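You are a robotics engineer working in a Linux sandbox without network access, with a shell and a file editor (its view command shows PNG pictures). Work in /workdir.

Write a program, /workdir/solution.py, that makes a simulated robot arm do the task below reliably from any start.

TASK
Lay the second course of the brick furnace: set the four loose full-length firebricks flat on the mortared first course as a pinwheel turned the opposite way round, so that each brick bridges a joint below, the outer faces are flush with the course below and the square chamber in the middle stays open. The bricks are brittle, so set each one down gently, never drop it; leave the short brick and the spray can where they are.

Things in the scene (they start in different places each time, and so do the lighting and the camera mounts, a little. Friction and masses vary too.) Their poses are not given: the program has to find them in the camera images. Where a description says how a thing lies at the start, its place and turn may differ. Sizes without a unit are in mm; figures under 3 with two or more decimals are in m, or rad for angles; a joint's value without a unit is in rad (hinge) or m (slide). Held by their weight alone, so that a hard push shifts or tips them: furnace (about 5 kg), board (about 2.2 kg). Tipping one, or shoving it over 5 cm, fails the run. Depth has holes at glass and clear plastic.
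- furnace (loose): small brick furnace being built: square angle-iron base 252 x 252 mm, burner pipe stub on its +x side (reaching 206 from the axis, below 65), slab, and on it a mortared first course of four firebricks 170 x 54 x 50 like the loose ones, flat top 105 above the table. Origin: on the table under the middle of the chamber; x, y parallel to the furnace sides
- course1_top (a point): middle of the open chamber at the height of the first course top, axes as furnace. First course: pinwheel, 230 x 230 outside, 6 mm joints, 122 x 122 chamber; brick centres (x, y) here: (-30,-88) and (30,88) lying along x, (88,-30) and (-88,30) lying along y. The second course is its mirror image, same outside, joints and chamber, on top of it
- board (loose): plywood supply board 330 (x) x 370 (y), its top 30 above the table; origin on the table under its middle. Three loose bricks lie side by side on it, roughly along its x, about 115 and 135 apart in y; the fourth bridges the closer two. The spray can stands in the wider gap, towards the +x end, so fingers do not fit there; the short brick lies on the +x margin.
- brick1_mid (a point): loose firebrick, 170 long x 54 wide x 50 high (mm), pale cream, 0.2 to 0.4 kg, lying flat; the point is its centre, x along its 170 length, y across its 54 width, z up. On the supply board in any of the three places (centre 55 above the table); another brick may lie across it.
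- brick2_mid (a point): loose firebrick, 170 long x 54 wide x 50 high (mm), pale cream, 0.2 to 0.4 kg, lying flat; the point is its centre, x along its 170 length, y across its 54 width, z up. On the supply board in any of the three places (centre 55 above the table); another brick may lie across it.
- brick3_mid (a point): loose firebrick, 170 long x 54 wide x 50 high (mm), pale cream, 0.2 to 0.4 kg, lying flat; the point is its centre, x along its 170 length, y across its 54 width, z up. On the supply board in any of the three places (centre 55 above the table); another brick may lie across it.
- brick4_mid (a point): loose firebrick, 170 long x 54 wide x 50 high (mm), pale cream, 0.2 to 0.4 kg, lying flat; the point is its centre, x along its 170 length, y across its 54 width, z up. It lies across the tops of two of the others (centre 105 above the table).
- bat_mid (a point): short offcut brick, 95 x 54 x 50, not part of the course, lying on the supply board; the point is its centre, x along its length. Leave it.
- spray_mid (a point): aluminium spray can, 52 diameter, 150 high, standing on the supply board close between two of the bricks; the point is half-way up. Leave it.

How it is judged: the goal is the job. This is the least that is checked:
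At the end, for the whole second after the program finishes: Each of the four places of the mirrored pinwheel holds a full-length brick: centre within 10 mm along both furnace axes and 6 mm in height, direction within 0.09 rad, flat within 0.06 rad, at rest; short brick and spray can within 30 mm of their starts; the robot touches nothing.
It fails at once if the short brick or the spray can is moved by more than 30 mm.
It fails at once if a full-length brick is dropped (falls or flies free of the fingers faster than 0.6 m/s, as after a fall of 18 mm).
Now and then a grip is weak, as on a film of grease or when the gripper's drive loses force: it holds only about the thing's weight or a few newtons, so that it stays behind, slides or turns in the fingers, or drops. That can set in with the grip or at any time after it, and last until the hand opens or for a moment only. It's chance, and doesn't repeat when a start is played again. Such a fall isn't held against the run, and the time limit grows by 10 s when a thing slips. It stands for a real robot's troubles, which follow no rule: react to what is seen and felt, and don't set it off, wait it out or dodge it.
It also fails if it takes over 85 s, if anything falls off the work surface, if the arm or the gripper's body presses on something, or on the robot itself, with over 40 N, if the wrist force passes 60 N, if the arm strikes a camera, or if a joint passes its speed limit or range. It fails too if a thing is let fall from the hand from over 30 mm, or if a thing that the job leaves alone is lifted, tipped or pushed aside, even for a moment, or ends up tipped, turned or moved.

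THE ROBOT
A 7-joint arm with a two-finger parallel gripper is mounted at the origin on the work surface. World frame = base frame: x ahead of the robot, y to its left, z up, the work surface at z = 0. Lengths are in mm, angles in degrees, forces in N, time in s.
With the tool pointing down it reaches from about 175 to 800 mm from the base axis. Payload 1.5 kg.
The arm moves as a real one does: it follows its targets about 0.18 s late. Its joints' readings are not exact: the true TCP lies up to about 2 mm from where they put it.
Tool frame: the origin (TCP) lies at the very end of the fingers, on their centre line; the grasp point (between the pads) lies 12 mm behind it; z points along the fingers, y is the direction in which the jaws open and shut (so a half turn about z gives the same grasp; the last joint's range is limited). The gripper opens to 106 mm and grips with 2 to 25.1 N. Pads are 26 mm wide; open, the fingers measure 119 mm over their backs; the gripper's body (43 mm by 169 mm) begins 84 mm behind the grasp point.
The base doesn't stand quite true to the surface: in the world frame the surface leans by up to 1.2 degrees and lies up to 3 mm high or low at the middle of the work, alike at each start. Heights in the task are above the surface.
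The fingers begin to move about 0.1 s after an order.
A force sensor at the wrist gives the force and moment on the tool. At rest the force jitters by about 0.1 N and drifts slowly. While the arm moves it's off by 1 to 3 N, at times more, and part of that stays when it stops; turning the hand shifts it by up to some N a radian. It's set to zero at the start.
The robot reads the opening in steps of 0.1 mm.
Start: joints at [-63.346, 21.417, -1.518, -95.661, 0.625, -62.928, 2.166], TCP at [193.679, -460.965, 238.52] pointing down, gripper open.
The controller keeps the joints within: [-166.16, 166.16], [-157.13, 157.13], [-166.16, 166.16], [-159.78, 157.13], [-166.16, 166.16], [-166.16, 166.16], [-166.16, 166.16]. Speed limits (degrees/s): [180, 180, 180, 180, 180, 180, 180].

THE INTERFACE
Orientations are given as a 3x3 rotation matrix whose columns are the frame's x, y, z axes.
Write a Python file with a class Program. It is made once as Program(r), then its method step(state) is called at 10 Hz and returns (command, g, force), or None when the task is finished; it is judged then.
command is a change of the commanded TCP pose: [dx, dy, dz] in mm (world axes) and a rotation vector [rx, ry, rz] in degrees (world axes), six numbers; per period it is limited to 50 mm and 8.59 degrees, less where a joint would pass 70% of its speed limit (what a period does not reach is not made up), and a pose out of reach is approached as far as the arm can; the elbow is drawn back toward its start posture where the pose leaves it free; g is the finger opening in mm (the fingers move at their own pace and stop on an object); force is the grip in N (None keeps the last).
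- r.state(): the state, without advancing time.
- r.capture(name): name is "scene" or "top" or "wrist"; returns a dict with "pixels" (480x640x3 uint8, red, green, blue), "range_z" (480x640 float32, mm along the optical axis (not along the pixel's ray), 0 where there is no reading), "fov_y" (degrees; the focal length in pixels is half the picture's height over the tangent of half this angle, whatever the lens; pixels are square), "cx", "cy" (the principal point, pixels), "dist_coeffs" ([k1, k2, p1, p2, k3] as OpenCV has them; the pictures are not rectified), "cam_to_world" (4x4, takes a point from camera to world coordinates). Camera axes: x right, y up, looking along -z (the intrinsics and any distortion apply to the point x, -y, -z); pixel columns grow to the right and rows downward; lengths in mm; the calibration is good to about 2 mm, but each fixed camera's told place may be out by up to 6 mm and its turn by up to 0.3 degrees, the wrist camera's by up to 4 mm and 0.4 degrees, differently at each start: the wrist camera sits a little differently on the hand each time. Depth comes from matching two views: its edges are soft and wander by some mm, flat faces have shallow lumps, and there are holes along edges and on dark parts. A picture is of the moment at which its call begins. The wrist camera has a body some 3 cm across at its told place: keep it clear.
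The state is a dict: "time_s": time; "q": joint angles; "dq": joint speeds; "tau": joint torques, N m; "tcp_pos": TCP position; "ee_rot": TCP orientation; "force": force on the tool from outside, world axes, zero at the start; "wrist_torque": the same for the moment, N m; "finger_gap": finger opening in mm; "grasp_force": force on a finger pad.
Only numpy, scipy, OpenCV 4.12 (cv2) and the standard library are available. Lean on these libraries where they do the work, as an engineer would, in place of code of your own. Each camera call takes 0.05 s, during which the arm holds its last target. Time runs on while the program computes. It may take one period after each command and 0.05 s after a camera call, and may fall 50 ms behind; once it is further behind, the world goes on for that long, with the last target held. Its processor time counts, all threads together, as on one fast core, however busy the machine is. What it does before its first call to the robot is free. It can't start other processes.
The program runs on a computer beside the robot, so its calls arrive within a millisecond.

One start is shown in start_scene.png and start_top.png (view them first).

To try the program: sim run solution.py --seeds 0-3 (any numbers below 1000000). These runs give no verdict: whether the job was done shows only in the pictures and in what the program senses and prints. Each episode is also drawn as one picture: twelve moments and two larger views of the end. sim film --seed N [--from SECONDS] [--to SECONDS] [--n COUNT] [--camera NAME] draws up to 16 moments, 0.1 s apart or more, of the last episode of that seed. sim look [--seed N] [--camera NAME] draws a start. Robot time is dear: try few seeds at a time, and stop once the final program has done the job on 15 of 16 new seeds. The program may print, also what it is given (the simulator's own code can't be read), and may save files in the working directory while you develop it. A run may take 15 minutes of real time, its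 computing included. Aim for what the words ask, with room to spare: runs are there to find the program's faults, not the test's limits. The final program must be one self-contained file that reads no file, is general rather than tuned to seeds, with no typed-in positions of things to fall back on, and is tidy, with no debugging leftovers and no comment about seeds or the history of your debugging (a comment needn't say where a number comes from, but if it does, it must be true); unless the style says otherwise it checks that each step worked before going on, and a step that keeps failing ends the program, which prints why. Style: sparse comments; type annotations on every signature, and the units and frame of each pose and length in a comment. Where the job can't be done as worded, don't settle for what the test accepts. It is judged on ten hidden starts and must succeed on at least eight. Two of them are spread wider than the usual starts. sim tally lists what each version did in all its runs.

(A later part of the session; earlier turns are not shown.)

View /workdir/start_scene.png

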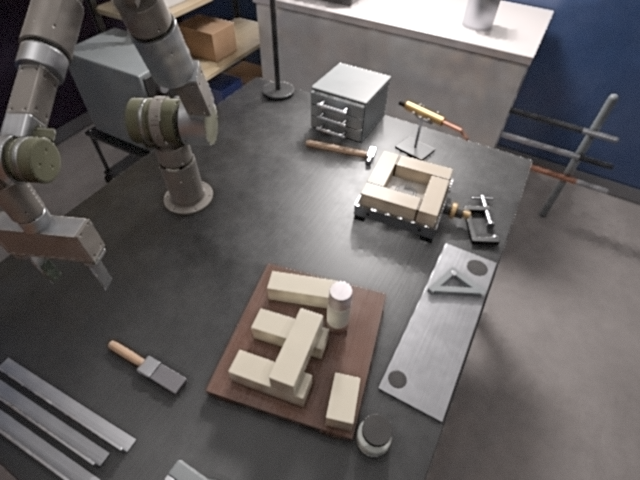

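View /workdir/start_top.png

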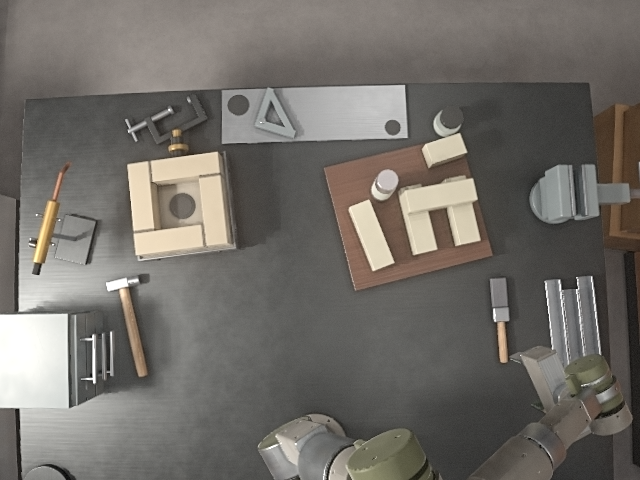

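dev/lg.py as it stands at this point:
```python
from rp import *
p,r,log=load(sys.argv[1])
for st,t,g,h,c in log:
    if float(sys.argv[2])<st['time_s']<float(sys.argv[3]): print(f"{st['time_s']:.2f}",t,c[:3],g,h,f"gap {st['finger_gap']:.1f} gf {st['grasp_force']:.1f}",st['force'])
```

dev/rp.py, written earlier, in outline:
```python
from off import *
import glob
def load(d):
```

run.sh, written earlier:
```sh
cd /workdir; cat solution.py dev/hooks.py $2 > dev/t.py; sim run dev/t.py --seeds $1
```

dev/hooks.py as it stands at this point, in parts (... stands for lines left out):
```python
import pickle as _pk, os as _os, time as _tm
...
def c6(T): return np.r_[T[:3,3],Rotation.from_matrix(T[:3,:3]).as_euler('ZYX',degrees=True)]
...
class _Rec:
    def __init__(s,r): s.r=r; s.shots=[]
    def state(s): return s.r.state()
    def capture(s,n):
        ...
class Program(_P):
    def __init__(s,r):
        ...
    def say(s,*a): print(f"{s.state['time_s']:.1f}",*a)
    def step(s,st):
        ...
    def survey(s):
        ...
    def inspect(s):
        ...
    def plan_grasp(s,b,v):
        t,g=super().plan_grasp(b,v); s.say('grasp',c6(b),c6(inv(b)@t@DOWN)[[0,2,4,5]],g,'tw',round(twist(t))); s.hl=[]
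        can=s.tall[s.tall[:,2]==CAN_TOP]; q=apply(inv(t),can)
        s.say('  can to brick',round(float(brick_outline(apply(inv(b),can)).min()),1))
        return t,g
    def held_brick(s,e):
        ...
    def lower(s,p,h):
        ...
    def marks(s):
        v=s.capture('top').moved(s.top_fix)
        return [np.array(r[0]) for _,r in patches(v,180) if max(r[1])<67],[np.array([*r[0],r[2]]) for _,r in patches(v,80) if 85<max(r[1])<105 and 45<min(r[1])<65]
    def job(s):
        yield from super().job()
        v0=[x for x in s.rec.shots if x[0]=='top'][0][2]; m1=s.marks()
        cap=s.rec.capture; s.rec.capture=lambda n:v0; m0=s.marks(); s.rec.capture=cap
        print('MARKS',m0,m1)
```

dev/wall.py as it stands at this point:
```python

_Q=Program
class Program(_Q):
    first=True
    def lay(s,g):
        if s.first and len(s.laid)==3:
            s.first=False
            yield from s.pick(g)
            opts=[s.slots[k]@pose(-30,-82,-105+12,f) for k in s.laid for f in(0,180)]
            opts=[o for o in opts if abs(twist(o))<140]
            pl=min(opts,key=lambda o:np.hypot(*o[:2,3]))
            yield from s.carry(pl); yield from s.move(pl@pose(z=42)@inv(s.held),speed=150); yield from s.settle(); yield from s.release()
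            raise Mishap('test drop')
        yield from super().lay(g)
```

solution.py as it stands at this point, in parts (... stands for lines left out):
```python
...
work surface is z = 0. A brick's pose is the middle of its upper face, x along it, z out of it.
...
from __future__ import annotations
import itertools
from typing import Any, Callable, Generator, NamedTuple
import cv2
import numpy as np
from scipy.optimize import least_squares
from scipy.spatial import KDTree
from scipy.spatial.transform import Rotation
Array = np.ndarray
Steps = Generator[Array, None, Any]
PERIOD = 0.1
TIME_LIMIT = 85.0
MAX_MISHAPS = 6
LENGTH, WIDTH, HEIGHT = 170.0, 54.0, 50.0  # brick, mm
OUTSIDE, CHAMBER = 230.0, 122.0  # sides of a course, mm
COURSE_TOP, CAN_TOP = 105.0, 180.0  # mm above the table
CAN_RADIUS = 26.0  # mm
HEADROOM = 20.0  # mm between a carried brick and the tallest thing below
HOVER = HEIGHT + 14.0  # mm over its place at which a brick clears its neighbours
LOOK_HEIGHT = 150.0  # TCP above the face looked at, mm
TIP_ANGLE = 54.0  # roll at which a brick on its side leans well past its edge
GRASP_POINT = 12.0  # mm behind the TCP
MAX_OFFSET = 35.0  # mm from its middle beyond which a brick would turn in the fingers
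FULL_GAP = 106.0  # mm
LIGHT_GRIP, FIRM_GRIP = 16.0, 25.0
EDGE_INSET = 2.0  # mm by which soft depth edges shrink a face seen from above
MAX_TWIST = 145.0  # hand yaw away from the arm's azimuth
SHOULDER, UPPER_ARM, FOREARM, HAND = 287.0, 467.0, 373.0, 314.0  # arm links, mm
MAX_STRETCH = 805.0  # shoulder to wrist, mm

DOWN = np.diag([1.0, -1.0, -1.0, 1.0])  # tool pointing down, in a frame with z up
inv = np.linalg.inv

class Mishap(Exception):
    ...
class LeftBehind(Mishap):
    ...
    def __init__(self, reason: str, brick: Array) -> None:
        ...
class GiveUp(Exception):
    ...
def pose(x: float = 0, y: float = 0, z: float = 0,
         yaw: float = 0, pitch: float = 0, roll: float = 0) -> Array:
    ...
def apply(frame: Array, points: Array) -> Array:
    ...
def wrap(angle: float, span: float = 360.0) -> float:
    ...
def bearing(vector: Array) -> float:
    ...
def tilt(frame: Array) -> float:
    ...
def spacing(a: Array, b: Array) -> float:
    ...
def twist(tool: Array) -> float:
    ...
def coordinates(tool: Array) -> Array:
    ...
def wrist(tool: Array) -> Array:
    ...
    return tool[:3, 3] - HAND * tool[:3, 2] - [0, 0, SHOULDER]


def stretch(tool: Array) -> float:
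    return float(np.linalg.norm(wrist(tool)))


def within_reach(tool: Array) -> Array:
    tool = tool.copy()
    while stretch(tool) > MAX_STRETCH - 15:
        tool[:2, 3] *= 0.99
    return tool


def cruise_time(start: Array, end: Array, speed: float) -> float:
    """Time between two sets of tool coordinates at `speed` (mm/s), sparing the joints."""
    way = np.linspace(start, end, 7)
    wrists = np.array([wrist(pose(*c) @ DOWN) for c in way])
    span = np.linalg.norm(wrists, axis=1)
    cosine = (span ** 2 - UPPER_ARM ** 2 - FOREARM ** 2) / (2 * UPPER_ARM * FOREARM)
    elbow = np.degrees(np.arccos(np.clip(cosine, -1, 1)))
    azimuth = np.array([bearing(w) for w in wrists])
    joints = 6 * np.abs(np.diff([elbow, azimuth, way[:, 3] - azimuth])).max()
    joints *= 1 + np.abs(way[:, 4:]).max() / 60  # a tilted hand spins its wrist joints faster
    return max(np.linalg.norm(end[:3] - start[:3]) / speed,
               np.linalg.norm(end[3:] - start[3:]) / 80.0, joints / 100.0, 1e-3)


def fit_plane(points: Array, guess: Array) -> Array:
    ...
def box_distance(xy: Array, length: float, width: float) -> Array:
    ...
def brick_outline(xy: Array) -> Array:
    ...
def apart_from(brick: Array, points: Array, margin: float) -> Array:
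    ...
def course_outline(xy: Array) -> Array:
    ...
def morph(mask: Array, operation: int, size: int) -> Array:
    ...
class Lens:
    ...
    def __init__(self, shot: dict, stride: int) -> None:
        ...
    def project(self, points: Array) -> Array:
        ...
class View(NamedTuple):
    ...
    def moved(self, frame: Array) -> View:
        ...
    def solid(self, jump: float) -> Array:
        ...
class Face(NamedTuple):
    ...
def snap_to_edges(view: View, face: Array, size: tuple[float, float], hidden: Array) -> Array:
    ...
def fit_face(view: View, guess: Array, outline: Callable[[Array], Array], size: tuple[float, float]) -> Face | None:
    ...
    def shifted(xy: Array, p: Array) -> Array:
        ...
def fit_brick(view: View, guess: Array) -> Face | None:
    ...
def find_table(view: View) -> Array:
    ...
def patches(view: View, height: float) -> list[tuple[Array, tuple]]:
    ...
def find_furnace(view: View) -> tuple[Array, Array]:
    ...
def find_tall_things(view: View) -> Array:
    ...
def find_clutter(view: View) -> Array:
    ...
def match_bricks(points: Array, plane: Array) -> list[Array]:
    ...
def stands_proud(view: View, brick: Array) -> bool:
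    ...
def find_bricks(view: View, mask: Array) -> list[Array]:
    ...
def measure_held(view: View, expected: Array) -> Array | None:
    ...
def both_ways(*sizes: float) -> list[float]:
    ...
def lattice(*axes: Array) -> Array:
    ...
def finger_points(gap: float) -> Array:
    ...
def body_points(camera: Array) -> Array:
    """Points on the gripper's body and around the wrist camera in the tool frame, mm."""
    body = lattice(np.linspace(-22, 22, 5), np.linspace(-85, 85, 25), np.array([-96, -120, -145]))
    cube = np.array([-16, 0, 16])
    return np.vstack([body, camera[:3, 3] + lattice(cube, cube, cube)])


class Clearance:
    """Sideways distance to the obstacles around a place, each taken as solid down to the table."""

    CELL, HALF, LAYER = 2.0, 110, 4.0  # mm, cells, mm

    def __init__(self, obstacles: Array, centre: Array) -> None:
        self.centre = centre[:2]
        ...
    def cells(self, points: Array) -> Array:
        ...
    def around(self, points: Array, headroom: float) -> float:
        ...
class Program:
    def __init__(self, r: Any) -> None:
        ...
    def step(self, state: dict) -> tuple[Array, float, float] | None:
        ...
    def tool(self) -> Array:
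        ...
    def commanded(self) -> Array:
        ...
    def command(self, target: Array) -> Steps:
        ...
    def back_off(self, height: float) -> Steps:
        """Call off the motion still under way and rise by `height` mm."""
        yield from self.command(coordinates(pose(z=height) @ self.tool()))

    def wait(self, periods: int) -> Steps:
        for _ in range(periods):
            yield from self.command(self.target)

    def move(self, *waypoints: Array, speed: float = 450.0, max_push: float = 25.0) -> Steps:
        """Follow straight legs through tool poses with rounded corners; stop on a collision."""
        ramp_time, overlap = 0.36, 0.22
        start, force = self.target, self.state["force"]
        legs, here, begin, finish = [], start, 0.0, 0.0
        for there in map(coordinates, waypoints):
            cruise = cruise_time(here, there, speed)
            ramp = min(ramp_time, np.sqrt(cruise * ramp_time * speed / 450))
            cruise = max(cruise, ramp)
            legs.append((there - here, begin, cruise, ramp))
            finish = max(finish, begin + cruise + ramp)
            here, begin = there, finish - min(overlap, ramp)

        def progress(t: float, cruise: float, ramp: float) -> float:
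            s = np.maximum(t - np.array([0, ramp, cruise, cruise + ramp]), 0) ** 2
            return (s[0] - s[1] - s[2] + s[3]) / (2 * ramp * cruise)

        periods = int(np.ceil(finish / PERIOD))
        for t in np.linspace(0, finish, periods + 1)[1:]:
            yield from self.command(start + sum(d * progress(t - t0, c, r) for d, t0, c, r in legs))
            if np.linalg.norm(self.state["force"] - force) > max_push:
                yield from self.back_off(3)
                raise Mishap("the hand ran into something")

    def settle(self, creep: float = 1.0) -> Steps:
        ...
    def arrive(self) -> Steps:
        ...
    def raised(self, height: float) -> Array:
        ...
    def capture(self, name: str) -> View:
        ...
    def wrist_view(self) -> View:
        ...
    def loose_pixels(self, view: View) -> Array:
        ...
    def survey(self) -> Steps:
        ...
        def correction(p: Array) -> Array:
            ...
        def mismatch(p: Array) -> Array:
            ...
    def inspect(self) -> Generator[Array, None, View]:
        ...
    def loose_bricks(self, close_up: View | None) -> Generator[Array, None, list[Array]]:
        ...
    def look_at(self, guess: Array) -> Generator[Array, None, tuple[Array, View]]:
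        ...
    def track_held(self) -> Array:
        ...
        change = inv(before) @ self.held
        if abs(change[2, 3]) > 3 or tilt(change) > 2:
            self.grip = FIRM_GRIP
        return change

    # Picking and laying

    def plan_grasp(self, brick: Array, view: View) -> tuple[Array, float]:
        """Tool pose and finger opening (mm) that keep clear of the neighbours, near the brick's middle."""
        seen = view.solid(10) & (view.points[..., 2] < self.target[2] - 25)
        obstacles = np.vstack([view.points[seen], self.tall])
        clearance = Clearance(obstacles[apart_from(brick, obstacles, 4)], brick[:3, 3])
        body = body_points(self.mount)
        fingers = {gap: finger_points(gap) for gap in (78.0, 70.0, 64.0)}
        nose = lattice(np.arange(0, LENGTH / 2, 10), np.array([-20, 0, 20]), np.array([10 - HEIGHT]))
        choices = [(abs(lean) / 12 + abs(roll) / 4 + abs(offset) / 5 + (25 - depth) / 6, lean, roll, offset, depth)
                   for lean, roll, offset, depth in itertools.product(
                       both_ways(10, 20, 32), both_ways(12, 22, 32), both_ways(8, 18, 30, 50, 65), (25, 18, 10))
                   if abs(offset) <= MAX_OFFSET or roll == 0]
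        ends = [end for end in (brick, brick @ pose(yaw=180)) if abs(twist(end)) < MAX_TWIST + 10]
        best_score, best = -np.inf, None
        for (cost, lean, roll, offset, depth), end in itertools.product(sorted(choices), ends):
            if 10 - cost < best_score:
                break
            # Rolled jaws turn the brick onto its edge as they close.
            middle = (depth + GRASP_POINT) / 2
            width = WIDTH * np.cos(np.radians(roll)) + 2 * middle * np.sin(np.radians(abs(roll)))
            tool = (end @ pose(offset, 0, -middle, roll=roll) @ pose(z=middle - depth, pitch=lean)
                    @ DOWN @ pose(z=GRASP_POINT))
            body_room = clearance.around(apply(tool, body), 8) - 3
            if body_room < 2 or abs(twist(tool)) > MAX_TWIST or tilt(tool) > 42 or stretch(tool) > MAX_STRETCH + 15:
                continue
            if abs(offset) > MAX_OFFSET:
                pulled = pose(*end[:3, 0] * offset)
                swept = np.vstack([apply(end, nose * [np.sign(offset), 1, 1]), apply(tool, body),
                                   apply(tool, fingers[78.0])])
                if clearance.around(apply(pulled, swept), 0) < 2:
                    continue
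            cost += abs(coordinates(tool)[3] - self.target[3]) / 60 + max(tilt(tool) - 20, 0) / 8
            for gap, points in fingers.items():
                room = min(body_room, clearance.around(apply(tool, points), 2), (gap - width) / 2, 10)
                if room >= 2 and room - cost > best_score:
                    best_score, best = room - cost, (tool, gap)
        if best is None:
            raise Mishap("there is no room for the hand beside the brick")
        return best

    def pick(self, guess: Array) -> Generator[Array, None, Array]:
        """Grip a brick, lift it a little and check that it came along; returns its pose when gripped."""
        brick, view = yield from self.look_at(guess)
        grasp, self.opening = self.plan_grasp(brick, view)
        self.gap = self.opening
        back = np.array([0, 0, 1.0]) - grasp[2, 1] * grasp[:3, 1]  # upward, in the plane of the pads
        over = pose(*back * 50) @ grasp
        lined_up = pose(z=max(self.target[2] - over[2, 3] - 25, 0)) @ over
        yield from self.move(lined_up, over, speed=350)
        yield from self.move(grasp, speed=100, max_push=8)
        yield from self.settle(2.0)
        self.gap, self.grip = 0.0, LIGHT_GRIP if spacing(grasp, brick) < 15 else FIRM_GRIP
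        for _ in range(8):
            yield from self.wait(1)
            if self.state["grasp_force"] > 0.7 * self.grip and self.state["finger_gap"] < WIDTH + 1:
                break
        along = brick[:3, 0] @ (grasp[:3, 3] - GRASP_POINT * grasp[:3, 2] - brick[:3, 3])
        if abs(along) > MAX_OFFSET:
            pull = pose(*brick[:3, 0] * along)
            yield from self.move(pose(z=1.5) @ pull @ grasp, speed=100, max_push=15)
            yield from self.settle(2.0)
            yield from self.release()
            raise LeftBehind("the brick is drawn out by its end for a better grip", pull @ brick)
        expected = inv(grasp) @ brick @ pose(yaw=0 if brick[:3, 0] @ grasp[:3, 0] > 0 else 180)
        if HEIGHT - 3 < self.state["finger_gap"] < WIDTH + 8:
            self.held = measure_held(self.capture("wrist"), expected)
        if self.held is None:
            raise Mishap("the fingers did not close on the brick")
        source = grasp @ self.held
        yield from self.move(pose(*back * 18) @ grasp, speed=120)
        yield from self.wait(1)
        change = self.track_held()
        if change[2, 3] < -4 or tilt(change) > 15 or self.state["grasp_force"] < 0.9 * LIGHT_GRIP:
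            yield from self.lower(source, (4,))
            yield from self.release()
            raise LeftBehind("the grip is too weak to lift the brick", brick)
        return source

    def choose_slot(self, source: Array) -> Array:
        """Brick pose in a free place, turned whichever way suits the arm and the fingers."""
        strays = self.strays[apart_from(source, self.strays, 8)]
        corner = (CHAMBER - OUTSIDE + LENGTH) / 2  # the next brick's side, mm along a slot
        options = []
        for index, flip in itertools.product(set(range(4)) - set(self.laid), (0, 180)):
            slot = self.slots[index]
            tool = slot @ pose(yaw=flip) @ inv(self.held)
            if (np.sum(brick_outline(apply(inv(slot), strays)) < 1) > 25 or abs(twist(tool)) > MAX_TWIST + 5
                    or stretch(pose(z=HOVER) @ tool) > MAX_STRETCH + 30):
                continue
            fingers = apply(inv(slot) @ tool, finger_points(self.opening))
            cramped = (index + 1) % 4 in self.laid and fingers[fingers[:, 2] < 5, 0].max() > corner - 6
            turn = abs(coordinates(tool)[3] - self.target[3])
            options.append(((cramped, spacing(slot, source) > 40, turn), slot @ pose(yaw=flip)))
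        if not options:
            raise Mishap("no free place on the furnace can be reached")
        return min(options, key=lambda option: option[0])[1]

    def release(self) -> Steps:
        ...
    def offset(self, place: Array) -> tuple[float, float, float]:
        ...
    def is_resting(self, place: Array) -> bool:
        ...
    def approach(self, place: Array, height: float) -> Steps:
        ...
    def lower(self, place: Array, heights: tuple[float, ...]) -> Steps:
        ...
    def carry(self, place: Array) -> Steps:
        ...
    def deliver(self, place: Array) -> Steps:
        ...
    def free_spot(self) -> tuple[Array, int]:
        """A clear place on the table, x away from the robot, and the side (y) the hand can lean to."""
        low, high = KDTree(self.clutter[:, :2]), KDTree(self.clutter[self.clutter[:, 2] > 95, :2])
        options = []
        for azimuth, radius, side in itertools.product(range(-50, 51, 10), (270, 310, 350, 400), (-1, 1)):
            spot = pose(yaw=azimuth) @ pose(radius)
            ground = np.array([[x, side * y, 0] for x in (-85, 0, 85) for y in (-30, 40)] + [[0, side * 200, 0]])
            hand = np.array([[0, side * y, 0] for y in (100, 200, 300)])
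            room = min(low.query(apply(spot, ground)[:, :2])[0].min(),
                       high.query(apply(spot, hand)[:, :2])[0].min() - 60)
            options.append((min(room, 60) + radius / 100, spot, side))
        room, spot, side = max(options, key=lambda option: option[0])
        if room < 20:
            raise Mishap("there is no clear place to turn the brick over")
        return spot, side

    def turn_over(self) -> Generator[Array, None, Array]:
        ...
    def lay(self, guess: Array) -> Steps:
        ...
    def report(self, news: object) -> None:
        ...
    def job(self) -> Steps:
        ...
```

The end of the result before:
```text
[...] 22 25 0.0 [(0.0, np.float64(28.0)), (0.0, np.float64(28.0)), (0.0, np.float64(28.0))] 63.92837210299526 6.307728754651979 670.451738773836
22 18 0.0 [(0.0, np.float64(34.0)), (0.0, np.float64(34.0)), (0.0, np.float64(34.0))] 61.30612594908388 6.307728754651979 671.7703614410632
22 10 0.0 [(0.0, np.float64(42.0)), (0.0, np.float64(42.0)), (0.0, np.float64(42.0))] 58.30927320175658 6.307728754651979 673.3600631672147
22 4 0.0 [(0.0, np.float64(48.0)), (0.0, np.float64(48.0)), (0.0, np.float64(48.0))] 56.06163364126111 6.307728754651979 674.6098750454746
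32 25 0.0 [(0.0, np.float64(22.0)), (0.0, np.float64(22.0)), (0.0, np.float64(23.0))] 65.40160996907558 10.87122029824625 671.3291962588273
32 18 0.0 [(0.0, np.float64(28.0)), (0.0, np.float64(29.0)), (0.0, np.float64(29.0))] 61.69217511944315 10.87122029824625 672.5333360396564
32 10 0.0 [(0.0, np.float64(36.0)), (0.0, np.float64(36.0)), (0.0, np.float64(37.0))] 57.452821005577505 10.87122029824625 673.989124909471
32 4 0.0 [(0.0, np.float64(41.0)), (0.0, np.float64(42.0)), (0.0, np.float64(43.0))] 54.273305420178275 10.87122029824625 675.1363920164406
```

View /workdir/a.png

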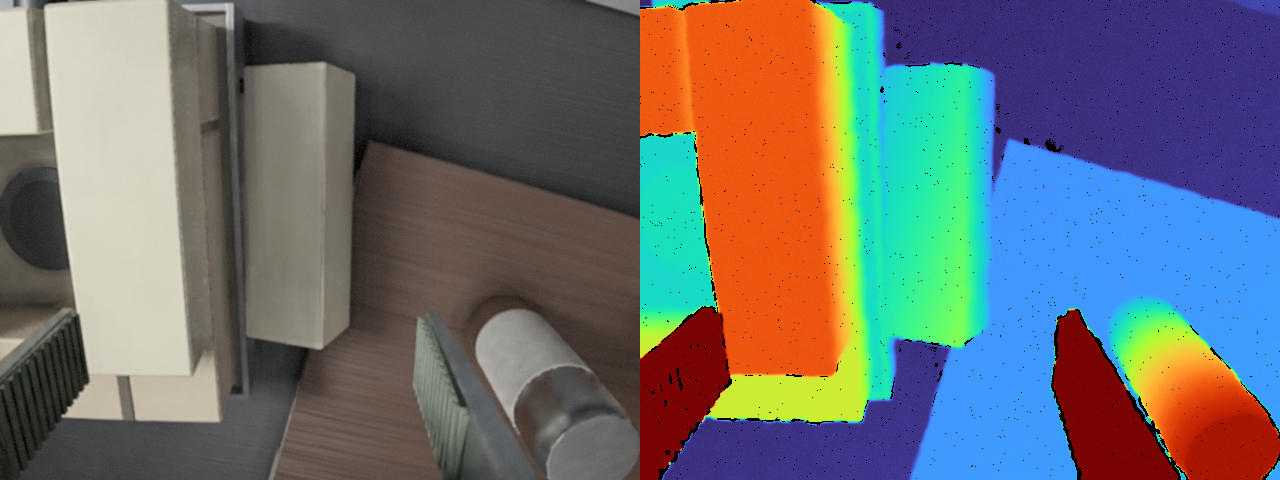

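```bash
cd /workdir; rm -r data/r*; sh dev/run.sh 27-28 dev/wall.py | grep -v "drawn, \|can to" | awk '!/^ +[0-9]+\.[0-9] / || $1>42'
```

```text
seed 27: ran (63.18 s, 0.62 s of it while the program computed)
  peaks (forces smoothed over 0.04 s; joint_speed as a share of its limit): {'wrist_N': 4.68, 'joint_speed': 0.51}
  printed:
    42.7 grasp [538.7 260.   79.1 158.4  -0.1  -0.1] [ -0. -37.   0.   0.] 78.0 tw -47
    45.3 SHIFT [ -1.1 -12.3  -0. ]
    46.5 released [ -1.1 -12.3  -0. ] F 4.0
    49.5 inspect 0:[1.2 0.2 0.1] 1:[-1.2 -1.1 -0. ] 3:[0.7 1.1 0.1] strays 0
    49.5 s: the grip is too weak to lift the brick
    51.7 grasp [539.4 260.7  79.1 158.5  -0.1  -0.1] [  0. -37.   0.   0.] 78.0 tw -47
    60.0 released [ 0. -0. -0.] F 4.5
    61.7 inspect 0:[1.5 0.1 0. ] 1:[-0.7 -1.2  0.1] 2:[-0.6  0.7  0.1] 3:[0.7 1.1 0.1] strays 0
    61.7 s: the second course is laid, every brick within 1.5 mm of its place
    MARKS ([array([627.6, 153.3]), array([335. , 691.3]), array([328.6, 735.7]), array([311.8, 681.6]), array([178.4, 722.1])], [array([663.4,  41. ,  69.5]), array([565.5,  99.6,  77.8])]) ([array([628.1, 152.5]), array([306.2, 634. ]), array([189.7, 663. ])], [array([663.8,  42.3,  69.9])])
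    /workdir/data/r557_-281
seed 28: stopped at 85.00 s: out of time (85.0 s, 1.11 s of it while the program computed)
  peaks (forces smoothed over 0.04 s; joint_speed as a share of its limit): {'wrist_N': 30.08, 'joint_speed': 0.55}
  printed:
    44.4 released [-0.  -0.1  0. ] F 3.0
    46.1 inspect 0:[-0.1  1.2  0.2] 1:[-0.7  0.   0.2] 2:[-0.8 -0.4 -0. ] strays 0
    48.9 grasp [ 479.5 -445.2   80.5   14.5   -0.2   -0. ] [ -0. -37.   0.  -0.] 78.0 tw 57
    58.8 inspect 0:[ 0.1  1.3 -0.2] 1:[-0.2  0.1  0.1] 2:[-0.6  0.1 -0. ] strays 0
    58.8 s: test drop
    60.2 grasp [379.2 387.5  63.9  65.6 -10.1   0.1] [  0.  -21.2   0.  -22. ] 64.0 tw 20
    63.2 WEAK 14.9 61.0 [384.2 388.7  42.7]
    68.3 WEAK 15.3 60.2 [542.2 245.6 163.6]
    69.2 SHIFT [ -4.2  -2.  -16.7]
    70.2 SHIFT [-1.5 -0.2 -4.5]
    71.1 SHIFT [-1.5 -0.1 -4.2]
    72.0 SHIFT [-1.1  0.1 -4. ]
    78.0 released [ -8.9  -2.3 -29.9] F 5.1
    80.3 inspect 1:[-0.2  0.5  0. ] 2:[-0.3 -0.3  0.2] strays 3810
    80.3 s: the brick cannot be brought to its place
    82.7 grasp [382.4 385.5  63.8  65.8 -10.1  -0. ] [  0.  -20.3   0.  -32. ] 64.0 tw 21
2 run
```

```bash
cd /workdir; python3 - <<'E'
s=open('solution.py').read()
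a=s.index("    def plan_grasp"); b=s.index("    def pick(")
s=s[:a]+'''    def plan_grasp(self, brick: Array, view: View) -> Grasp:
        """The grasp that best keeps clear of the neighbours while staying upright and central."""
        seen = view.solid(10) & (view.points[..., 2] < self.target[2] - 25)
        obstacles = np.vstack([view.points[seen], self.tall])
        clearance = Clearance(obstacles[apart_from(brick, obstacles, 4)], brick[:3, 3])
        body = body_points(self.mount)
        fingers = {gap: finger_points(gap) for gap in (78.0, 70.0, 64.0)}
        underside = lattice(np.linspace(-80, 80, 17), np.linspace(-24, 24, 5), np.array([12 - HEIGHT]))
        choices = [(abs(lean) / 12 + abs(offset) / 5 + (25 - depth) / 6 + (8 + abs(roll) / 10 if roll else 0),
                    lean, roll, offset, depth)
                   for lean, roll, offset, depth in itertools.product(
                       both_ways(10, 20, 32), both_ways(12, 22, 32), both_ways(8, 18, 30, 50, 65), (25, 18, 10))
                   if abs(offset) <= MAX_OFFSET or roll == 0]
        ends = [end for end in (brick, brick @ pose(yaw=180)) if abs(twist(end)) < MAX_TWIST + 10]
        best_score, best = -np.inf, None
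        for (cost, lean, roll, offset, depth), end in itertools.product(sorted(choices), ends):
            if 10 - cost < best_score:
                break
            middle = (depth + GRASP_POINT) / 2
            width = WIDTH * np.cos(np.radians(roll)) + 2 * middle * np.sin(np.radians(abs(roll)))
            tool = (end @ pose(offset, 0, -middle, roll=roll) @ pose(z=middle - depth, pitch=lean)
                    @ DOWN @ pose(z=GRASP_POINT))
            body_room = clearance.around(apply(tool, body), 8) - 3
            if body_room < 2 or abs(twist(tool)) > MAX_TWIST or tilt(tool) > 42 or stretch(tool) > MAX_STRETCH + 15:
                continue
            # A grip at the end or with rolled jaws serves only to draw the brick into the open.
            pull = None
            if roll or abs(offset) > MAX_OFFSET:
                pull = pose(*(-np.sign(roll) * 55 * end[:2, 1] if roll else offset * end[:2, 0]))
                swept = np.vstack([apply(end, underside), apply(tool, body), apply(tool, fingers[70.0])])
                if clearance.around(apply(pull, swept), 0) < 2:
                    continue
            cost += abs(coordinates(tool)[3] - self.target[3]) / 60 + max(tilt(tool) - 20, 0) / 8
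            for gap, points in fingers.items():
                room = min(body_room, clearance.around(apply(tool, points), 2), (gap - width) / 2, 10)
                if room >= 2 and room - cost > best_score:
                    best_score, best = room - cost, Grasp(tool, gap, pull)
        if best is None:
            raise Mishap("there is no room for the hand beside the brick")
        return best

'''+s[b:]
s=s.replace("class Clearance:",'''class Grasp(NamedTuple):
    tool: Array
    opening: float  # mm between the fingers on the way in
    pull: Array | None  # shift along the table to make instead of lifting


class Clearance:''')
s=s.replace("grasp, self.opening = self.plan_grasp","grasp, self.opening, pull = self.plan_grasp")
s=s.replace("""        along = brick[:3, 0] @ (grasp[:3, 3] - GRASP_POINT * grasp[:3, 2] - brick[:3, 3])
        if abs(along) > MAX_OFFSET:
            pull = pose(*brick[:3, 0] * along)
""","""        if pull is not None:
""").replace("the brick is drawn out by its end for a better grip","the brick had to be drawn out for a better grip")
s=s.replace("""            if self.state["grasp_force"] > 0.7 * self.grip and self.state["finger_gap"] < WIDTH + 1:""","""            if self.state["grasp_force"] > 0.7 * self.grip:""")
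s=s.replace('< self.state["finger_gap"] < WIDTH + 8:','< self.state["finger_gap"] < WIDTH + 4:')
open('solution.py','w').write(s)
s=open('dev/hooks.py').read()
s=s.replace("t,g=super().plan_grasp(b,v)","t,g,pl=super().plan_grasp(b,v)").replace("return t,g\n","return t,g,pl\n")
open('dev/hooks.py','w').write(s)
s=open('dev/wall.py').read()
s=s.replace("len(s.laid)==3","len(s.laid)==2").replace("key=lambda o:np.hypot(*o[:2,3])","key=lambda o:-abs(o[1,3])")
open('dev/wall.py','w').write(s)
E
rm -r data/r*; sh dev/run.sh 27-28 dev/wall.py | grep -v "drawn, \|can to" | awk '!/^ +[0-9]+\.[0-9] / || $1>27'
```

```text
seed 27: stopped at 85.00 s: out of time (85.0 s, 1.73 s of it while the program computed)
  peaks (forces smoothed over 0.04 s; joint_speed as a share of its limit): {'wrist_N': 20.54, 'joint_speed': 0.7}
  printed:
    27.7 inspect 1:[-1.5 -0.6  0.1] 2:[-0.9  0.7  0.1] strays 0
    30.3 grasp [536.7 106.6  79.3 166.6  -0.1  -0.2] [  0. -37.   0.   0.] 78.0 tw -25
    39.3 inspect 1:[-1.  -1.1  0.1] strays 4546
    39.3 s: test drop
    40.5 grasp [ 473.  -300.2  154.7   77.6    0.1    0.1] [  0. -37.   0.   0.] 78.0 tw -70
    46.3 released [ 0.1 -0.   0. ] F 3.5
    48.0 inspect 1:[-0.8 -1.2  0.1] 2:[-0.5  1.2  0.4] strays 0
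    50.8 grasp [538.6 260.1  79.2 158.4  -0.1   0. ] [  0. -37.   0.   0.] 78.0 tw -47
    59.1 released [ 0.3 -0.   0. ] F 3.4
    60.8 inspect 1:[-1.5 -0.4  0.1] 2:[-0.3  1.8 -1.1] 3:[-0.3  0.8 -0. ] strays 0
    64.8 grasp [ 393.7 -253.5   49.8   84.7   -0.     0.1] [  0.  -20.3   0.  -32. ] 64.0 tw 117
    69.5 s: the brick had to be drawn out for a better grip
    75.4 inspect 1:[-1.1 -0.2 -0.1] 2:[-0.1  1.3  0.6] 3:[0.7 0.  0.1] strays 0
    75.4 s: there is no room for the hand beside the brick
    79.0 inspect 1:[-1.2 -0.2 -0. ] 2:[-0.2  1.2  0.5] 3:[ 0.6  0.1 -0.1] strays 0
    79.0 s: there is no room for the hand beside the brick
seed 28: ran (82.85 s, 1.05 s of it while the program computed)
  peaks (forces smoothed over 0.04 s; joint_speed as a share of its limit): {'wrist_N': 5.21, 'joint_speed': 0.45}
  printed:
    27.3 grasp [ 395.7 -206.9   79.9   19.    -0.1    0.2] [ -0. -37.   0.   0.] 78.0 tw -133
    35.5 released [-0.3 -0.1 -0. ] F 1.8
    37.2 inspect 0:[-0.2  0.9 -0.1] 2:[-1.3  0.6 -0.1] strays 0
    39.9 grasp [ 417.6 -338.5   80.    14.4   -0.1    0.3] [  0. -37.   0.   0.] 78.0 tw -127
    50.7 inspect 0:[-0.   1.2 -0.1] 2:[-0.5  1.1 -0.4] strays 0
    50.7 s: test drop
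    52.2 grasp [379.1 387.2  63.8  65.4 -10.1   0. ] [  5.9 -20.2   8.5 -32.4] 78.0 tw 15
    56.0 s: the brick had to be drawn out for a better grip
    58.0 grasp [332.6 410.3  62.3  64.2  -9.1  -0.1] [  0. -37.   0.  -0.] 78.0 tw 13
    66.2 released [-0.2 -0.   0. ] F 2.6
    67.9 inspect 0:[ 0.1  1.3 -0. ] 2:[ 0.5  0.6 -0.5] 3:[-0.6  1.  -0.2] strays 0
    70.7 grasp [ 479.6 -445.2   80.5   14.6   -0.1   -0.1] [  0. -37.   0.  -0.] 78.0 tw 57
    79.6 released [-0.2 -0.  -0. ] F 3.0
    81.3 inspect 0:[-0.2  1.4  0. ] 1:[-0.6  0.   0.2] 2:[-0.1  0.7 -0.6] 3:[ 0.2  1.2 -0.1] strays 0
    81.3 s: the second course is laid, every brick within 1.4 mm of its place
    MARKS ([array([ 519.4, -239.4]), array([261.6, 742.4]), array([167. , 625.7])], [array([ 614.9, -380.7,   22.7])]) ([array([ 520.2, -241.5]), array([252.6, 660.8]), array([194.4, 581.9])], [array([ 615.8, -379.4,   22.4])])
    /workdir/data/r542_339
2 run
```

```bash
cd /workdir; sim film --seed 27 --from 64 --to 75 --n 16 --camera wrist; cd dev; python3 lg.py ../data/r557* 65 71 | awk 'NR%2'
```

View /workdir/pics/part_3_27.png

```text
picture: /workdir/pics/part_3_27.png
65.26 [ 389.9 -254.3  221.8   84.    -0.    -4. ] [ 392.5 -254.8  225.2] 64.0 False gap 106.0 gf 0.0 [-4.   3.3 -0. ]
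65.46 [ 384.5 -253.3  212.5   84.3   -0.   -15.9] [ 391.7 -254.3  222.5] 64.0 False gap 71.4 gf 0.0 [-3.7  3.6 -0. ]
65.66 [ 379.  -252.3  202.9   84.6   -0.   -27.8] [ 388.3 -251.7  215.2] 64.0 False gap 64.1 gf 0.0 [-4.   2.9  0.1]
65.86 [ 377.1 -252.   174.4   84.7   -0.   -31.9] [ 382.3 -249.1  206.1] 64.0 False gap 64.0 gf 0.0 [-4.3  2.4 -0.4]
66.06 [ 377.1 -252.   112.2   84.7   -0.   -31.9] [ 381.7 -249.5  191. ] 64.0 False gap 64.0 gf 0.0 [-4.2  3.  -1. ]
66.26 [ 377.1 -252.    70.7   84.7   -0.   -31.9] [ 386.8 -249.2  163.5] 64.0 False gap 64.0 gf 0.0 [-2.8  2.8 -0.4]
66.46 [ 378.2 -252.1   63.7   84.7   -0.   -31.9] [ 385.4 -249.8  122.8] 64.0 False gap 64.0 gf 0.0 [-3.6  3.2 -1.9]
66.66 [ 386.  -252.8   51.1   84.7   -0.   -31.9] [ 386.1 -249.9  107.2] 64.0 False gap 64.0 gf 0.0 [-3.4  2.8 -0.5]
66.86 [ 395.1 -253.7   36.4   84.7   -0.   -31.9] [ 391.2 -247.9   95.3] 64.0 False gap 64.0 gf 0.0 [-3.7  3.3 -1.2]
67.06 [ 399.5 -254.1   29.4   84.7   -0.   -31.9] [ 400.4 -248.5   80.9] 64.0 False gap 64.0 gf 0.0 [-3.2  3.2 -1. ]
67.26 [ 399.5 -254.1   29.4   84.7   -0.   -31.9] [ 406.3 -248.7   71. ] 64.0 False gap 64.0 gf 5.7 [-7.2  4.1  9.4]
67.46 [ 399.5 -254.1   29.4   84.7   -0.   -31.9] [ 408.8 -249.5   70.8] 0.0 False gap 64.0 gf 9.5 [-9.   6.2 18.1]
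67.66 [ 399.5 -254.1   29.4   84.7   -0.   -31.9] [ 408.8 -249.8   69.5] 0.0 False gap 28.9 gf 0.0 [-3.4  3.4 -1.1]
67.86 [ 399.5 -254.1   29.4   84.7   -0.   -31.9] [ 408.  -249.3   68.9] 0.0 False gap 0.9 gf 0.0 [-3.5  3.4 -0.9]
68.06 [ 399.5 -254.1   29.4   84.7   -0.   -31.9] [ 407.8 -249.1   68.8] 0.0 False gap 0.4 gf 0.0 [-3.6  3.  -1. ]
68.26 [ 390.9 -253.3   29.7   84.7   -0.   -31.9] [ 407.7 -249.2   69. ] 0.0 False gap 0.4 gf 0.0 [-3.1  3.1 -1. ]
68.46 [ 372.1 -251.5   30.2   84.7   -0.   -31.9] [ 402.3 -248.4   69.2] 0.0 False gap 0.4 gf 0.0 [-2.7  3.3 -1.1]
68.66 [ 353.3 -249.8   30.7   84.7   -0.   -31.9] [ 386.1 -247.2   69.6] 0.0 False gap 0.4 gf 0.0 [-3.7  3.  -1.5]
68.86 [ 344.7 -249.    30.9   84.7   -0.   -31.9] [ 367.5 -245.7   70.1] 0.0 False gap 0.4 gf 0.0 [-3.2  3.1 -1.2]
69.06 [ 344.7 -249.    30.9   84.7   -0.   -31.9] [ 355.3 -244.7   70.4] 0.0 False gap 0.4 gf 0.0 [-3.7  2.7 -0.8]
69.26 [ 344.7 -249.    30.9   84.7   -0.   -31.9] [ 353.5 -244.3   70.6] 64.0 False gap 0.4 gf 0.0 [-3.3  3.3 -1.1]
69.46 [ 344.7 -249.    36.7   84.7   -0.   -31.9] [ 353.4 -244.2   70.7] 64.0 False gap 35.6 gf 0.0 [-3.1  3.3 -1.1]
69.66 [ 344.7 -249.    82.9   84.7   -0.   -31.9] [ 353.1 -243.5   74.4] 64.0 False gap 63.1 gf 0.0 [-2.9  3.3 -2. ]
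69.86 [ 344.7 -249.   163.    84.7   -0.   -31.9] [ 356.8 -244.7  105.2] 64.0 False gap 64.0 gf 0.0 [-3.1  3.  -1.3]
70.06 [ 344.7 -249.   209.2   84.7   -0.   -31.9] [ 366.3 -257.2  141.2] 64.0 False gap 64.0 gf 0.0 [-2.9  2.4 -0.5]
70.26 [ 344.5 -249.   215.3   84.7   -0.   -30.9] [ 375.2 -273.   169.8] 106.0 False gap 64.0 gf 0.0 [-3.1  2.4 -0.8]
70.46 [ 343.1 -248.8  217.8   84.7   -0.   -22.9] [ 376.2 -277.2  181.4] 106.0 False gap 77.8 gf 0.0 [-3.1  2.9 -0.8]
70.66 [ 340.6 -248.6  222.2   84.7   -0.    -9. ] [ 372.4 -272.7  178.9] 106.0 False gap 105.0 gf 0.0 [-4.   3.3 -1.3]
70.86 [ 339.1 -248.5  224.7   84.7   -0.    -1. ] [ 372.8 -270.7  181.2] 106.0 False gap 106.0 gf 0.0 [-4.2  3.6 -0.6]
```

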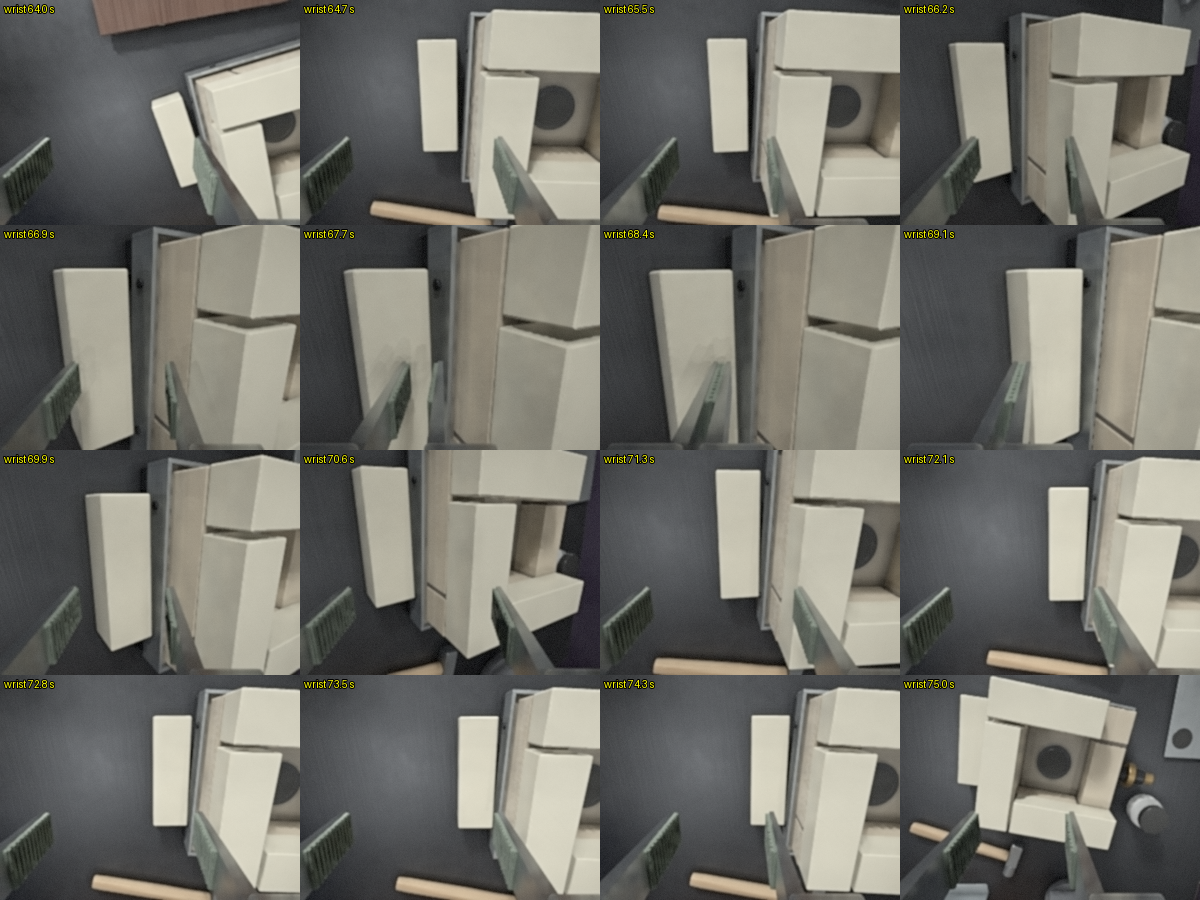

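```bash
cd /workdir; python3 - <<'E'
s=open('solution.py').read()
s=s.replace('''def within_reach(''','''def wrist_bend(tool: Array) -> float:
    """Angle between forearm and hand; near zero the wrist is singular and the arm loses its path."""
    to_wrist = wrist(tool)
    span = np.linalg.norm(to_wrist)
    fold = np.arccos(np.clip((FOREARM ** 2 + span ** 2 - UPPER_ARM ** 2) / (2 * FOREARM * span), -1, 1))
    outward, sideways, up = pose(yaw=-bearing(to_wrist))[:3, :3] @ tool[:3, 2]
    droop = np.arcsin(to_wrist[2] / span) - fold - np.arctan2(up, outward)
    return float(np.degrees(np.hypot(max(droop, 0), np.arcsin(sideways))))


def within_reach(''')
s=s.replace("""    wrists = np.array([wrist(pose(*c) @ DOWN) for c in way])
""","""    tools = [pose(*c) @ DOWN for c in way]
    wrists = np.array([wrist(tool) for tool in tools])
""")
s=s.replace("""    return max(np.linalg.norm(end[:3] - start[:3]) / speed,
               np.linalg.norm(end[3:] - start[3:]) / 80.0, joints / 100.0, 1e-3)""","""    care = np.clip(30 / max(min(map(wrist_bend, tools)), 1), 1, 3)
    return max(np.linalg.norm(end[:3] - start[:3]) / min(speed, TOP_SPEED / care ** 1.5),
               care * np.linalg.norm(end[3:] - start[3:]) / 80.0, joints / 100.0, 1e-3)""")
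s=s.replace("speed: float = 450.0","speed: float = TOP_SPEED").replace("speed / 450))","speed / TOP_SPEED))")
s=s.replace("MAX_TWIST = ","TOP_SPEED = 450.0  # mm/s\nMIN_BEND = 12.0  # of the wrist\nMAX_TWIST = ")
s=s.replace("""            # A grip at the end""","""            if wrist_bend(tool) < MIN_BEND:
                continue
            # A grip at the end""")
s=s.replace("""max(tilt(tool) - 20, 0) / 8
""","""max(tilt(tool) - 20, 0) / 8
            cost += max(2 * MIN_BEND - wrist_bend(tool), 0) / 4
""")
s=s.replace("""        yield from self.move(grasp, speed=100, max_push=8)
        yield from self.settle(2.0)
""","""        if tilt(grasp) > 5 or wrist_bend(grasp) < 2 * MIN_BEND:
            yield from self.arrive()
        yield from self.move(grasp, speed=100, max_push=8)
        yield from self.arrive()
""")
s=s.replace("""            options.append(((cramped, spacing""","""            singular = wrist_bend(tool) < 1.5 * MIN_BEND
            options.append(((cramped, singular, spacing""")
s=s.replace("(270, 310, 350, 400)","(320, 360, 400)")
open('solution.py','w').write(s)
s=open('dev/hooks.py').read()
s=s.replace("'tw',round(twist(t))","'tw',round(twist(t)),'bend',round(wrist_bend(t))")
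a=s.index("    def marks")
s=s[:a]+'''    def job(s):
        yield from super().job()
        v0=[x for x in s.rec.shots if x[0]=='top'][0][2]; v1=s.capture('top')
        cap=s.rec.capture; s.rec.capture=lambda n:v0; v=s.capture('top').moved(s.top_fix); s.rec.capture=cap
        o=[]
        for m,r in [x for x in patches(v,180) if max(x[1][1])<67 and x[1][0][0]>380]+[x for x in patches(v,80) if 85<max(x[1][1])<105 and 45<min(x[1][1])<65]:
            ys,xs=np.nonzero(m); y0,y1,x0,x1=ys.min()-3,ys.max()+4,xs.min()-3,xs.max()+4
            mk=morph(m,cv2.MORPH_DILATE,5)[y0:y1,x0:x1].astype(np.float32)
            c=cv2.matchTemplate(v1.grey[y0-5:y1+5,x0-5:x1+5],v.grey[y0:y1,x0:x1],cv2.TM_SQDIFF,mask=mk)
            _,_,l,_=cv2.minMaxLoc(c); o.append((l[0]-5,l[1]-5,round(float(np.sqrt(c.min()/mk.sum())),1)))
        print('MOVED px (dx,dy,rms)',o, 'minq6',round(min(abs(l[0]['q'][5]) for l in s.log)),'maxq7',round(max(abs(l[0]['q'][6]) for l in s.log)))
'''
open('dev/hooks.py','w').write(s)
E
cd dev; python3 - <<'E'
from rp import *
p,r,log=load(glob.glob('../data/r557*')[0])
print([(round(S.wrist_bend(S.pose(*c)@S.DOWN)),round(st['q'][5])) for st,t,g,h,c in log[::25]])
E
cd ..; rm -r data/r*; sh dev/run.sh 30-35 | grep -v "drawn, \|released"
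```

```text
[(63, -63), (85, -84), (83, -83), (57, -57), (57, -57), (56, -56), (66, -66), (62, -63), (37, -37), (61, -60), (52, -52), (68, -67), (46, -45), (61, -61), (37, -38), (88, -88), (53, -53), (56, -56), (66, -66), (68, -68), (46, -46), (63, -63), (67, -66), (82, -81), (80, -80), (32, -33), (19, 5), (31, -21), (57, -55), (68, -67), (89, -89), (76, -76)]
seed 30: ran (55.51 s, 0.66 s of it while the program computed)
  peaks (forces smoothed over 0.04 s; joint_speed as a share of its limit): {'wrist_N': 4.23, 'joint_speed': 0.53}
  printed:
    6.2 furnace [573.9 211.4 105.    4.1   0.    0. ]
    8.8 grasp [ 441.3 -239.   129.8   63.8   -0.1    0.2] [ -0. -37.   0.   0.] 78.0 tw 92 bend 43
    8.8   can to brick 49.5
    18.2 inspect 3:[-0.9  1.1 -0.1] strays 0
    20.5 grasp [515.8 -74.3  79.7 172.6   0.1  -0.4] [  0. -37.   0.   0.] 78.0 tw 1 bend 38
    20.5   can to brick 30.6
    30.0 inspect 2:[-1.2  0.2 -0.1] 3:[-0.3  0.9 -0.1] strays 0
    32.0 grasp [ 485.1 -199.    80.   161.1    0.    -0.2] [  0. -37.   0.   0.] 78.0 tw 3 bend 38
    32.0   can to brick 10.0
    41.5 inspect 0:[0.2 0.5 0. ] 2:[-1.1  0.1 -0.1] 3:[ 0.1  0.8 -0.1] strays 0
    43.8 grasp [ 453.9 -311.6   80.1  163.1    0.1   -0.1] [  0. -37.   0.   0.] 78.0 tw 18 bend 41
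    43.8   can to brick 123.4
    54.0 inspect 0:[0.1 0.5 0.1] 1:[-0.4  0.2  0. ] 2:[-0.4 -0.  -0.1] 3:[-0.4  1.1  0. ] strays 0
    54.0 s: the second course is laid, every brick within 1.2 mm of its place
    MOVED px (dx,dy,rms) [(0, 0, 17.2), (0, 0, 4.1), (5, -5, 110.1)] minq6 38 maxq7 112
    /workdir/data/r573_211
seed 31: ran (59.61 s, 0.71 s of it while the program computed)
  peaks (forces smoothed over 0.04 s; joint_speed as a share of its limit): {'wrist_N': 4.4, 'joint_speed': 0.52}
  printed:
    5.3 furnace [ 551.4 -302.6  105.    88.5    0.     0. ]
    7.7 grasp [497.8 122.8 129.7 103.4  -0.    0.1] [ -0. -37.   0.   0.] 78.0 tw 90 bend 44
    7.7   can to brick 56.9
    17.1 inspect 0:[ 0.9 -0.2  0.1] strays 0
    19.4 grasp [483.9  64.   79.6   7.8   0.1   0.1] [  0. -37.   0.  -0.] 78.0 tw 0 bend 35
    19.4   can to brick 124.5
    21.7 WEAK 14.1 54.0 [484.   64.5  42.7]
    22.0 SHIFT [  0.6 -13.8  -0.1]
    22.5 s: the grip is too weak to lift the brick
    23.9 grasp [483.7  65.   79.7   7.7   0.    0. ] [  0. -37.   0.  -0.] 78.0 tw 0 bend 35
    23.9   can to brick 123.6
    33.5 inspect 0:[ 0.9 -0.3 -0.1] 3:[-0.1  0.9 -0.2] strays 0
    35.5 grasp [469.5 176.5  79.8   3.5   0.1   0.2] [  0. -37.   0.  -0.] 78.0 tw -17 bend 36
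    35.5   can to brick 21.5
    45.0 inspect 0:[0.8 0.1 0. ] 1:[-1.  -1.  -0.2] 3:[ 0.5  1.  -0.2] strays 0
    47.9 grasp [438.4 273.8  79.8 174.7  -0.    0.1] [ -0. -37.   0.   0.] 78.0 tw -37 bend 38
    47.9   can to brick 30.7
    58.0 inspect 0:[ 0.9 -0.3  0.1] 1:[-1.1 -1.4 -0.1] 2:[-1.2  0.3 -0.2] 3:[0.3 1.3 0. ] strays 0
    58.0 s: the second course is laid, every brick within 1.7 mm of its place
    MOVED px (dx,dy,rms) [(0, 0, 22.0), (0, 0, 7.7), (0, -5, 105.5)] minq6 35 maxq7 107
    /workdir/data/r551_-302
seed 32: ran (58.78 s, 0.68 s of it while the program computed)
  peaks (forces smoothed over 0.04 s; joint_speed as a share of its limit): {'wrist_N': 5.91, 'joint_speed': 0.54}
  printed:
    5.5 furnace [ 574.1 -202.4  105.    81.3    0.     0. ]
    7.3 grasp [504.4 126.4 129.5  99.1   0.    0.2] [  0. -37.   0.   0.] 78.0 tw 85 bend 44
    7.3   can to brick 90.6
    16.7 inspect 0:[ 0.3  0.2 -0.1] strays 0
    18.9 grasp [542.7  69.8  79.6   1.7   0.    0.1] [  0. -37.   0.  -0.] 78.0 tw -6 bend 40
    18.9   can to brick 131.6
    28.4 inspect 0:[ 0.6  0.6 -0.2] 3:[-0.4  0.7 -0.2] strays 0
    30.3 grasp [557.9 186.1  79.6   1.7   0.   -0. ] [ -0. -37.   0.   0.] 78.0 tw -17 bend 45
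    30.3   can to brick 15.7
    39.8 inspect 0:[ 0.6  0.8 -0. ] 1:[-2.1 -0.6 -0.4] 3:[ 0.3  0.9 -0.2] strays 0
    42.5 grasp [500.9 297.9  79.5 171.8  -0.    0. ] [ -0. -37.   0.   0.] 78.0 tw -39 bend 44
    42.5   can to brick 21.7
    44.9 WEAK 7.3 54.0 [500.3 297.9  42.4]
    45.2 SHIFT [ -1.  -14.4   0.1]
    45.6 s: the grip is too weak to lift the brick
    47.0 grasp [500.9 298.3  79.5 171.5  -0.   -0. ] [  0. -37.   0.   0.] 78.0 tw -39 bend 44
    47.0   can to brick 21.8
    57.2 inspect 0:[-0.4 -0.1 -0. ] 1:[-2.2  0.1 -0.3] 2:[-1.4  1.  -0.2] 3:[ 0.9 -0.4 -0.3] strays 0
    57.2 s: the second course is laid, every brick within 2.2 mm of its place
    MOVED px (dx,dy,rms) [(0, 0, 24.8), (0, 0, 7.0)] minq6 41 maxq7 102
    /workdir/data/r574_-202
seed 33: ran (53.74 s, 0.59 s of it while the program computed)
  peaks (forces smoothed over 0.04 s; joint_speed as a share of its limit): {'wrist_N': 6.28, 'joint_speed': 0.51}
  printed:
    5.5 furnace [ 584.6 -187.3  105.    78.2    0.     0. ]
    7.2 grasp [557.7 141.7 129.3 104.1   0.   -0.1] [  0. -37.   0.   0.] 78.0 tw 90 bend 49
    7.2   can to brick 26.8
    16.7 inspect 2:[-1.7  1.6 -0.1] strays 0
    18.8 grasp [539.7  77.4  79.4  12.9   0.    0.2] [  0. -37.   0.  -0.] 78.0 tw 5 bend 40
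    18.8   can to brick 140.8
    28.3 inspect 2:[-1.   0.8 -0.2] 3:[-0.5  0.8 -0.3] strays 0
    30.2 grasp [501.8 184.   79.2  14.9   0.   -0.2] [  0. -37.   0.   0.] 78.0 tw -5 bend 39
    30.2   can to brick 24.2
    39.6 inspect 1:[-1.3 -0.6 -0.2] 2:[-1.7  0.8 -0.2] 3:[-0.   1.  -0.3] strays 0
    42.3 grasp [453.2 300.9  79.1  30.    0.    0. ] [ -0. -37.   0.   0.] 78.0 tw -4 bend 40
    42.3   can to brick 27.1
    52.2 inspect 0:[ 0.2  0.2 -0.1] 1:[-1.2 -0.4  0.1] 2:[-1.6  1.5 -0.1] 3:[ 0.4 -0.1 -0.3] strays 0
    52.2 s: the second course is laid, every brick within 2.2 mm of its place
    MOVED px (dx,dy,rms) [(0, 0, 14.6), (0, 0, 6.9), (-5, 2, 91.0), (-5, 2, 87.2)] minq6 39 maxq7 98
    /workdir/data/r584_-187
seed 34: ran (54.8 s, 0.45 s of it while the program computed)
  peaks (forces smoothed over 0.04 s; joint_speed as a share of its limit): {'wrist_N': 5.41, 'joint_speed': 0.51}
  printed:
    6.0 furnace [437.3 179.6 105.    6.8   0.    0. ]
    8.5 grasp [ 490.4 -270.1  129.8   96.5   -0.1   -0.1] [ -0. -37.   0.   0.] 78.0 tw 125 bend 48
    8.5   can to brick 40.4
    18.0 inspect 3:[-0.9  0.8 -0.1] strays 0
    20.2 grasp [452.4 -82.3  79.7   5.4  -0.1   0.1] [ -8. -37.   0.   0.] 78.0 tw 16 bend 31
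    20.2   can to brick 19.4
    29.7 inspect 2:[-1.1  0.3  0. ] 3:[-0.4  0.8 -0.2] strays 0
    31.5 grasp [ 461.4 -213.    79.9    4.4   -0.1    0.3] [ -0. -37.   0.  -0.] 78.0 tw 29 bend 37
    31.5   can to brick 14.8
    40.9 inspect 0:[-0.6  0.5 -0.1] 2:[-1.   0.3  0.1] 3:[ 0.3  0.7 -0.2] strays 0
    43.0 grasp [ 498.4 -326.    79.9   -0.2   -0.1    0.2] [ -0. -37.   0.  -0.] 78.0 tw 33 bend 46
    43.0   can to brick 131.2
    53.3 inspect 0:[-0.7  0.4  0.1] 1:[-0.4  0.5 -0. ] 2:[0.2 0.3 0.3] 3:[-0.2  1.  -0.1] strays 0
    53.3 s: the second course is laid, every brick within 1.0 mm of its place
    MOVED px (dx,dy,rms) [(0, 0, 20.1), (0, 0, 9.8)] minq6 32 maxq7 122
    /workdir/data/r437_179
seed 35: ran (52.51 s, 0.46 s of it while the program computed)
  peaks (forces smoothed over 0.04 s; joint_speed as a share of its limit): {'wrist_N': 5.21, 'joint_speed': 0.5}
  printed:
    5.5 furnace [ 534.2 -199.9  105.    20.6    0.     0. ]
    7.3 grasp [477.   93.5 129.6 117.1   0.1   0.1] [  0. -37.   0.  -0.] 78.0 tw 106 bend 41
    7.3   can to brick 57.5
    16.5 inspect 1:[ 0.9 -0.8  0.1] strays 0
    18.8 grasp [523.9  47.6  79.6  15.8  -0.    0.2] [  0. -37.   0.   0.] 78.0 tw 11 bend 38
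    18.8   can to brick 128.0
    27.8 inspect 1:[ 0.6 -0.8  0.1] 2:[-0.9 -0.2  0.2] strays 0
    29.5 grasp [467.8 142.7  79.7  22.4   0.    0.2] [  0. -37.   0.  -0.] 78.0 tw 5 bend 35
    29.5   can to brick 11.0
    39.1 inspect 0:[0.6 0.3 0. ] 1:[ 0.5 -0.9  0.2] 2:[-0.8 -0.1  0.2] strays 0
    41.1 grasp [394.  271.4  79.5  10.1   0.   -0. ] [ -8. -37.   0.   0.] 78.0 tw -25 bend 33
    41.1   can to brick 18.5
    51.0 inspect 0:[0.7 0.5 0.3] 1:[-0.  -0.5  0. ] 2:[-0.5 -0.1 -0. ] 3:[-0.6  1.1 -0. ] strays 0
    51.0 s: the second course is laid, every brick within 1.2 mm of its place
    MOVED px (dx,dy,rms) [(0, 0, 14.6), (0, 0, 10.1)] minq6 33 maxq7 120
    /workdir/data/r534_-199
6 run
```

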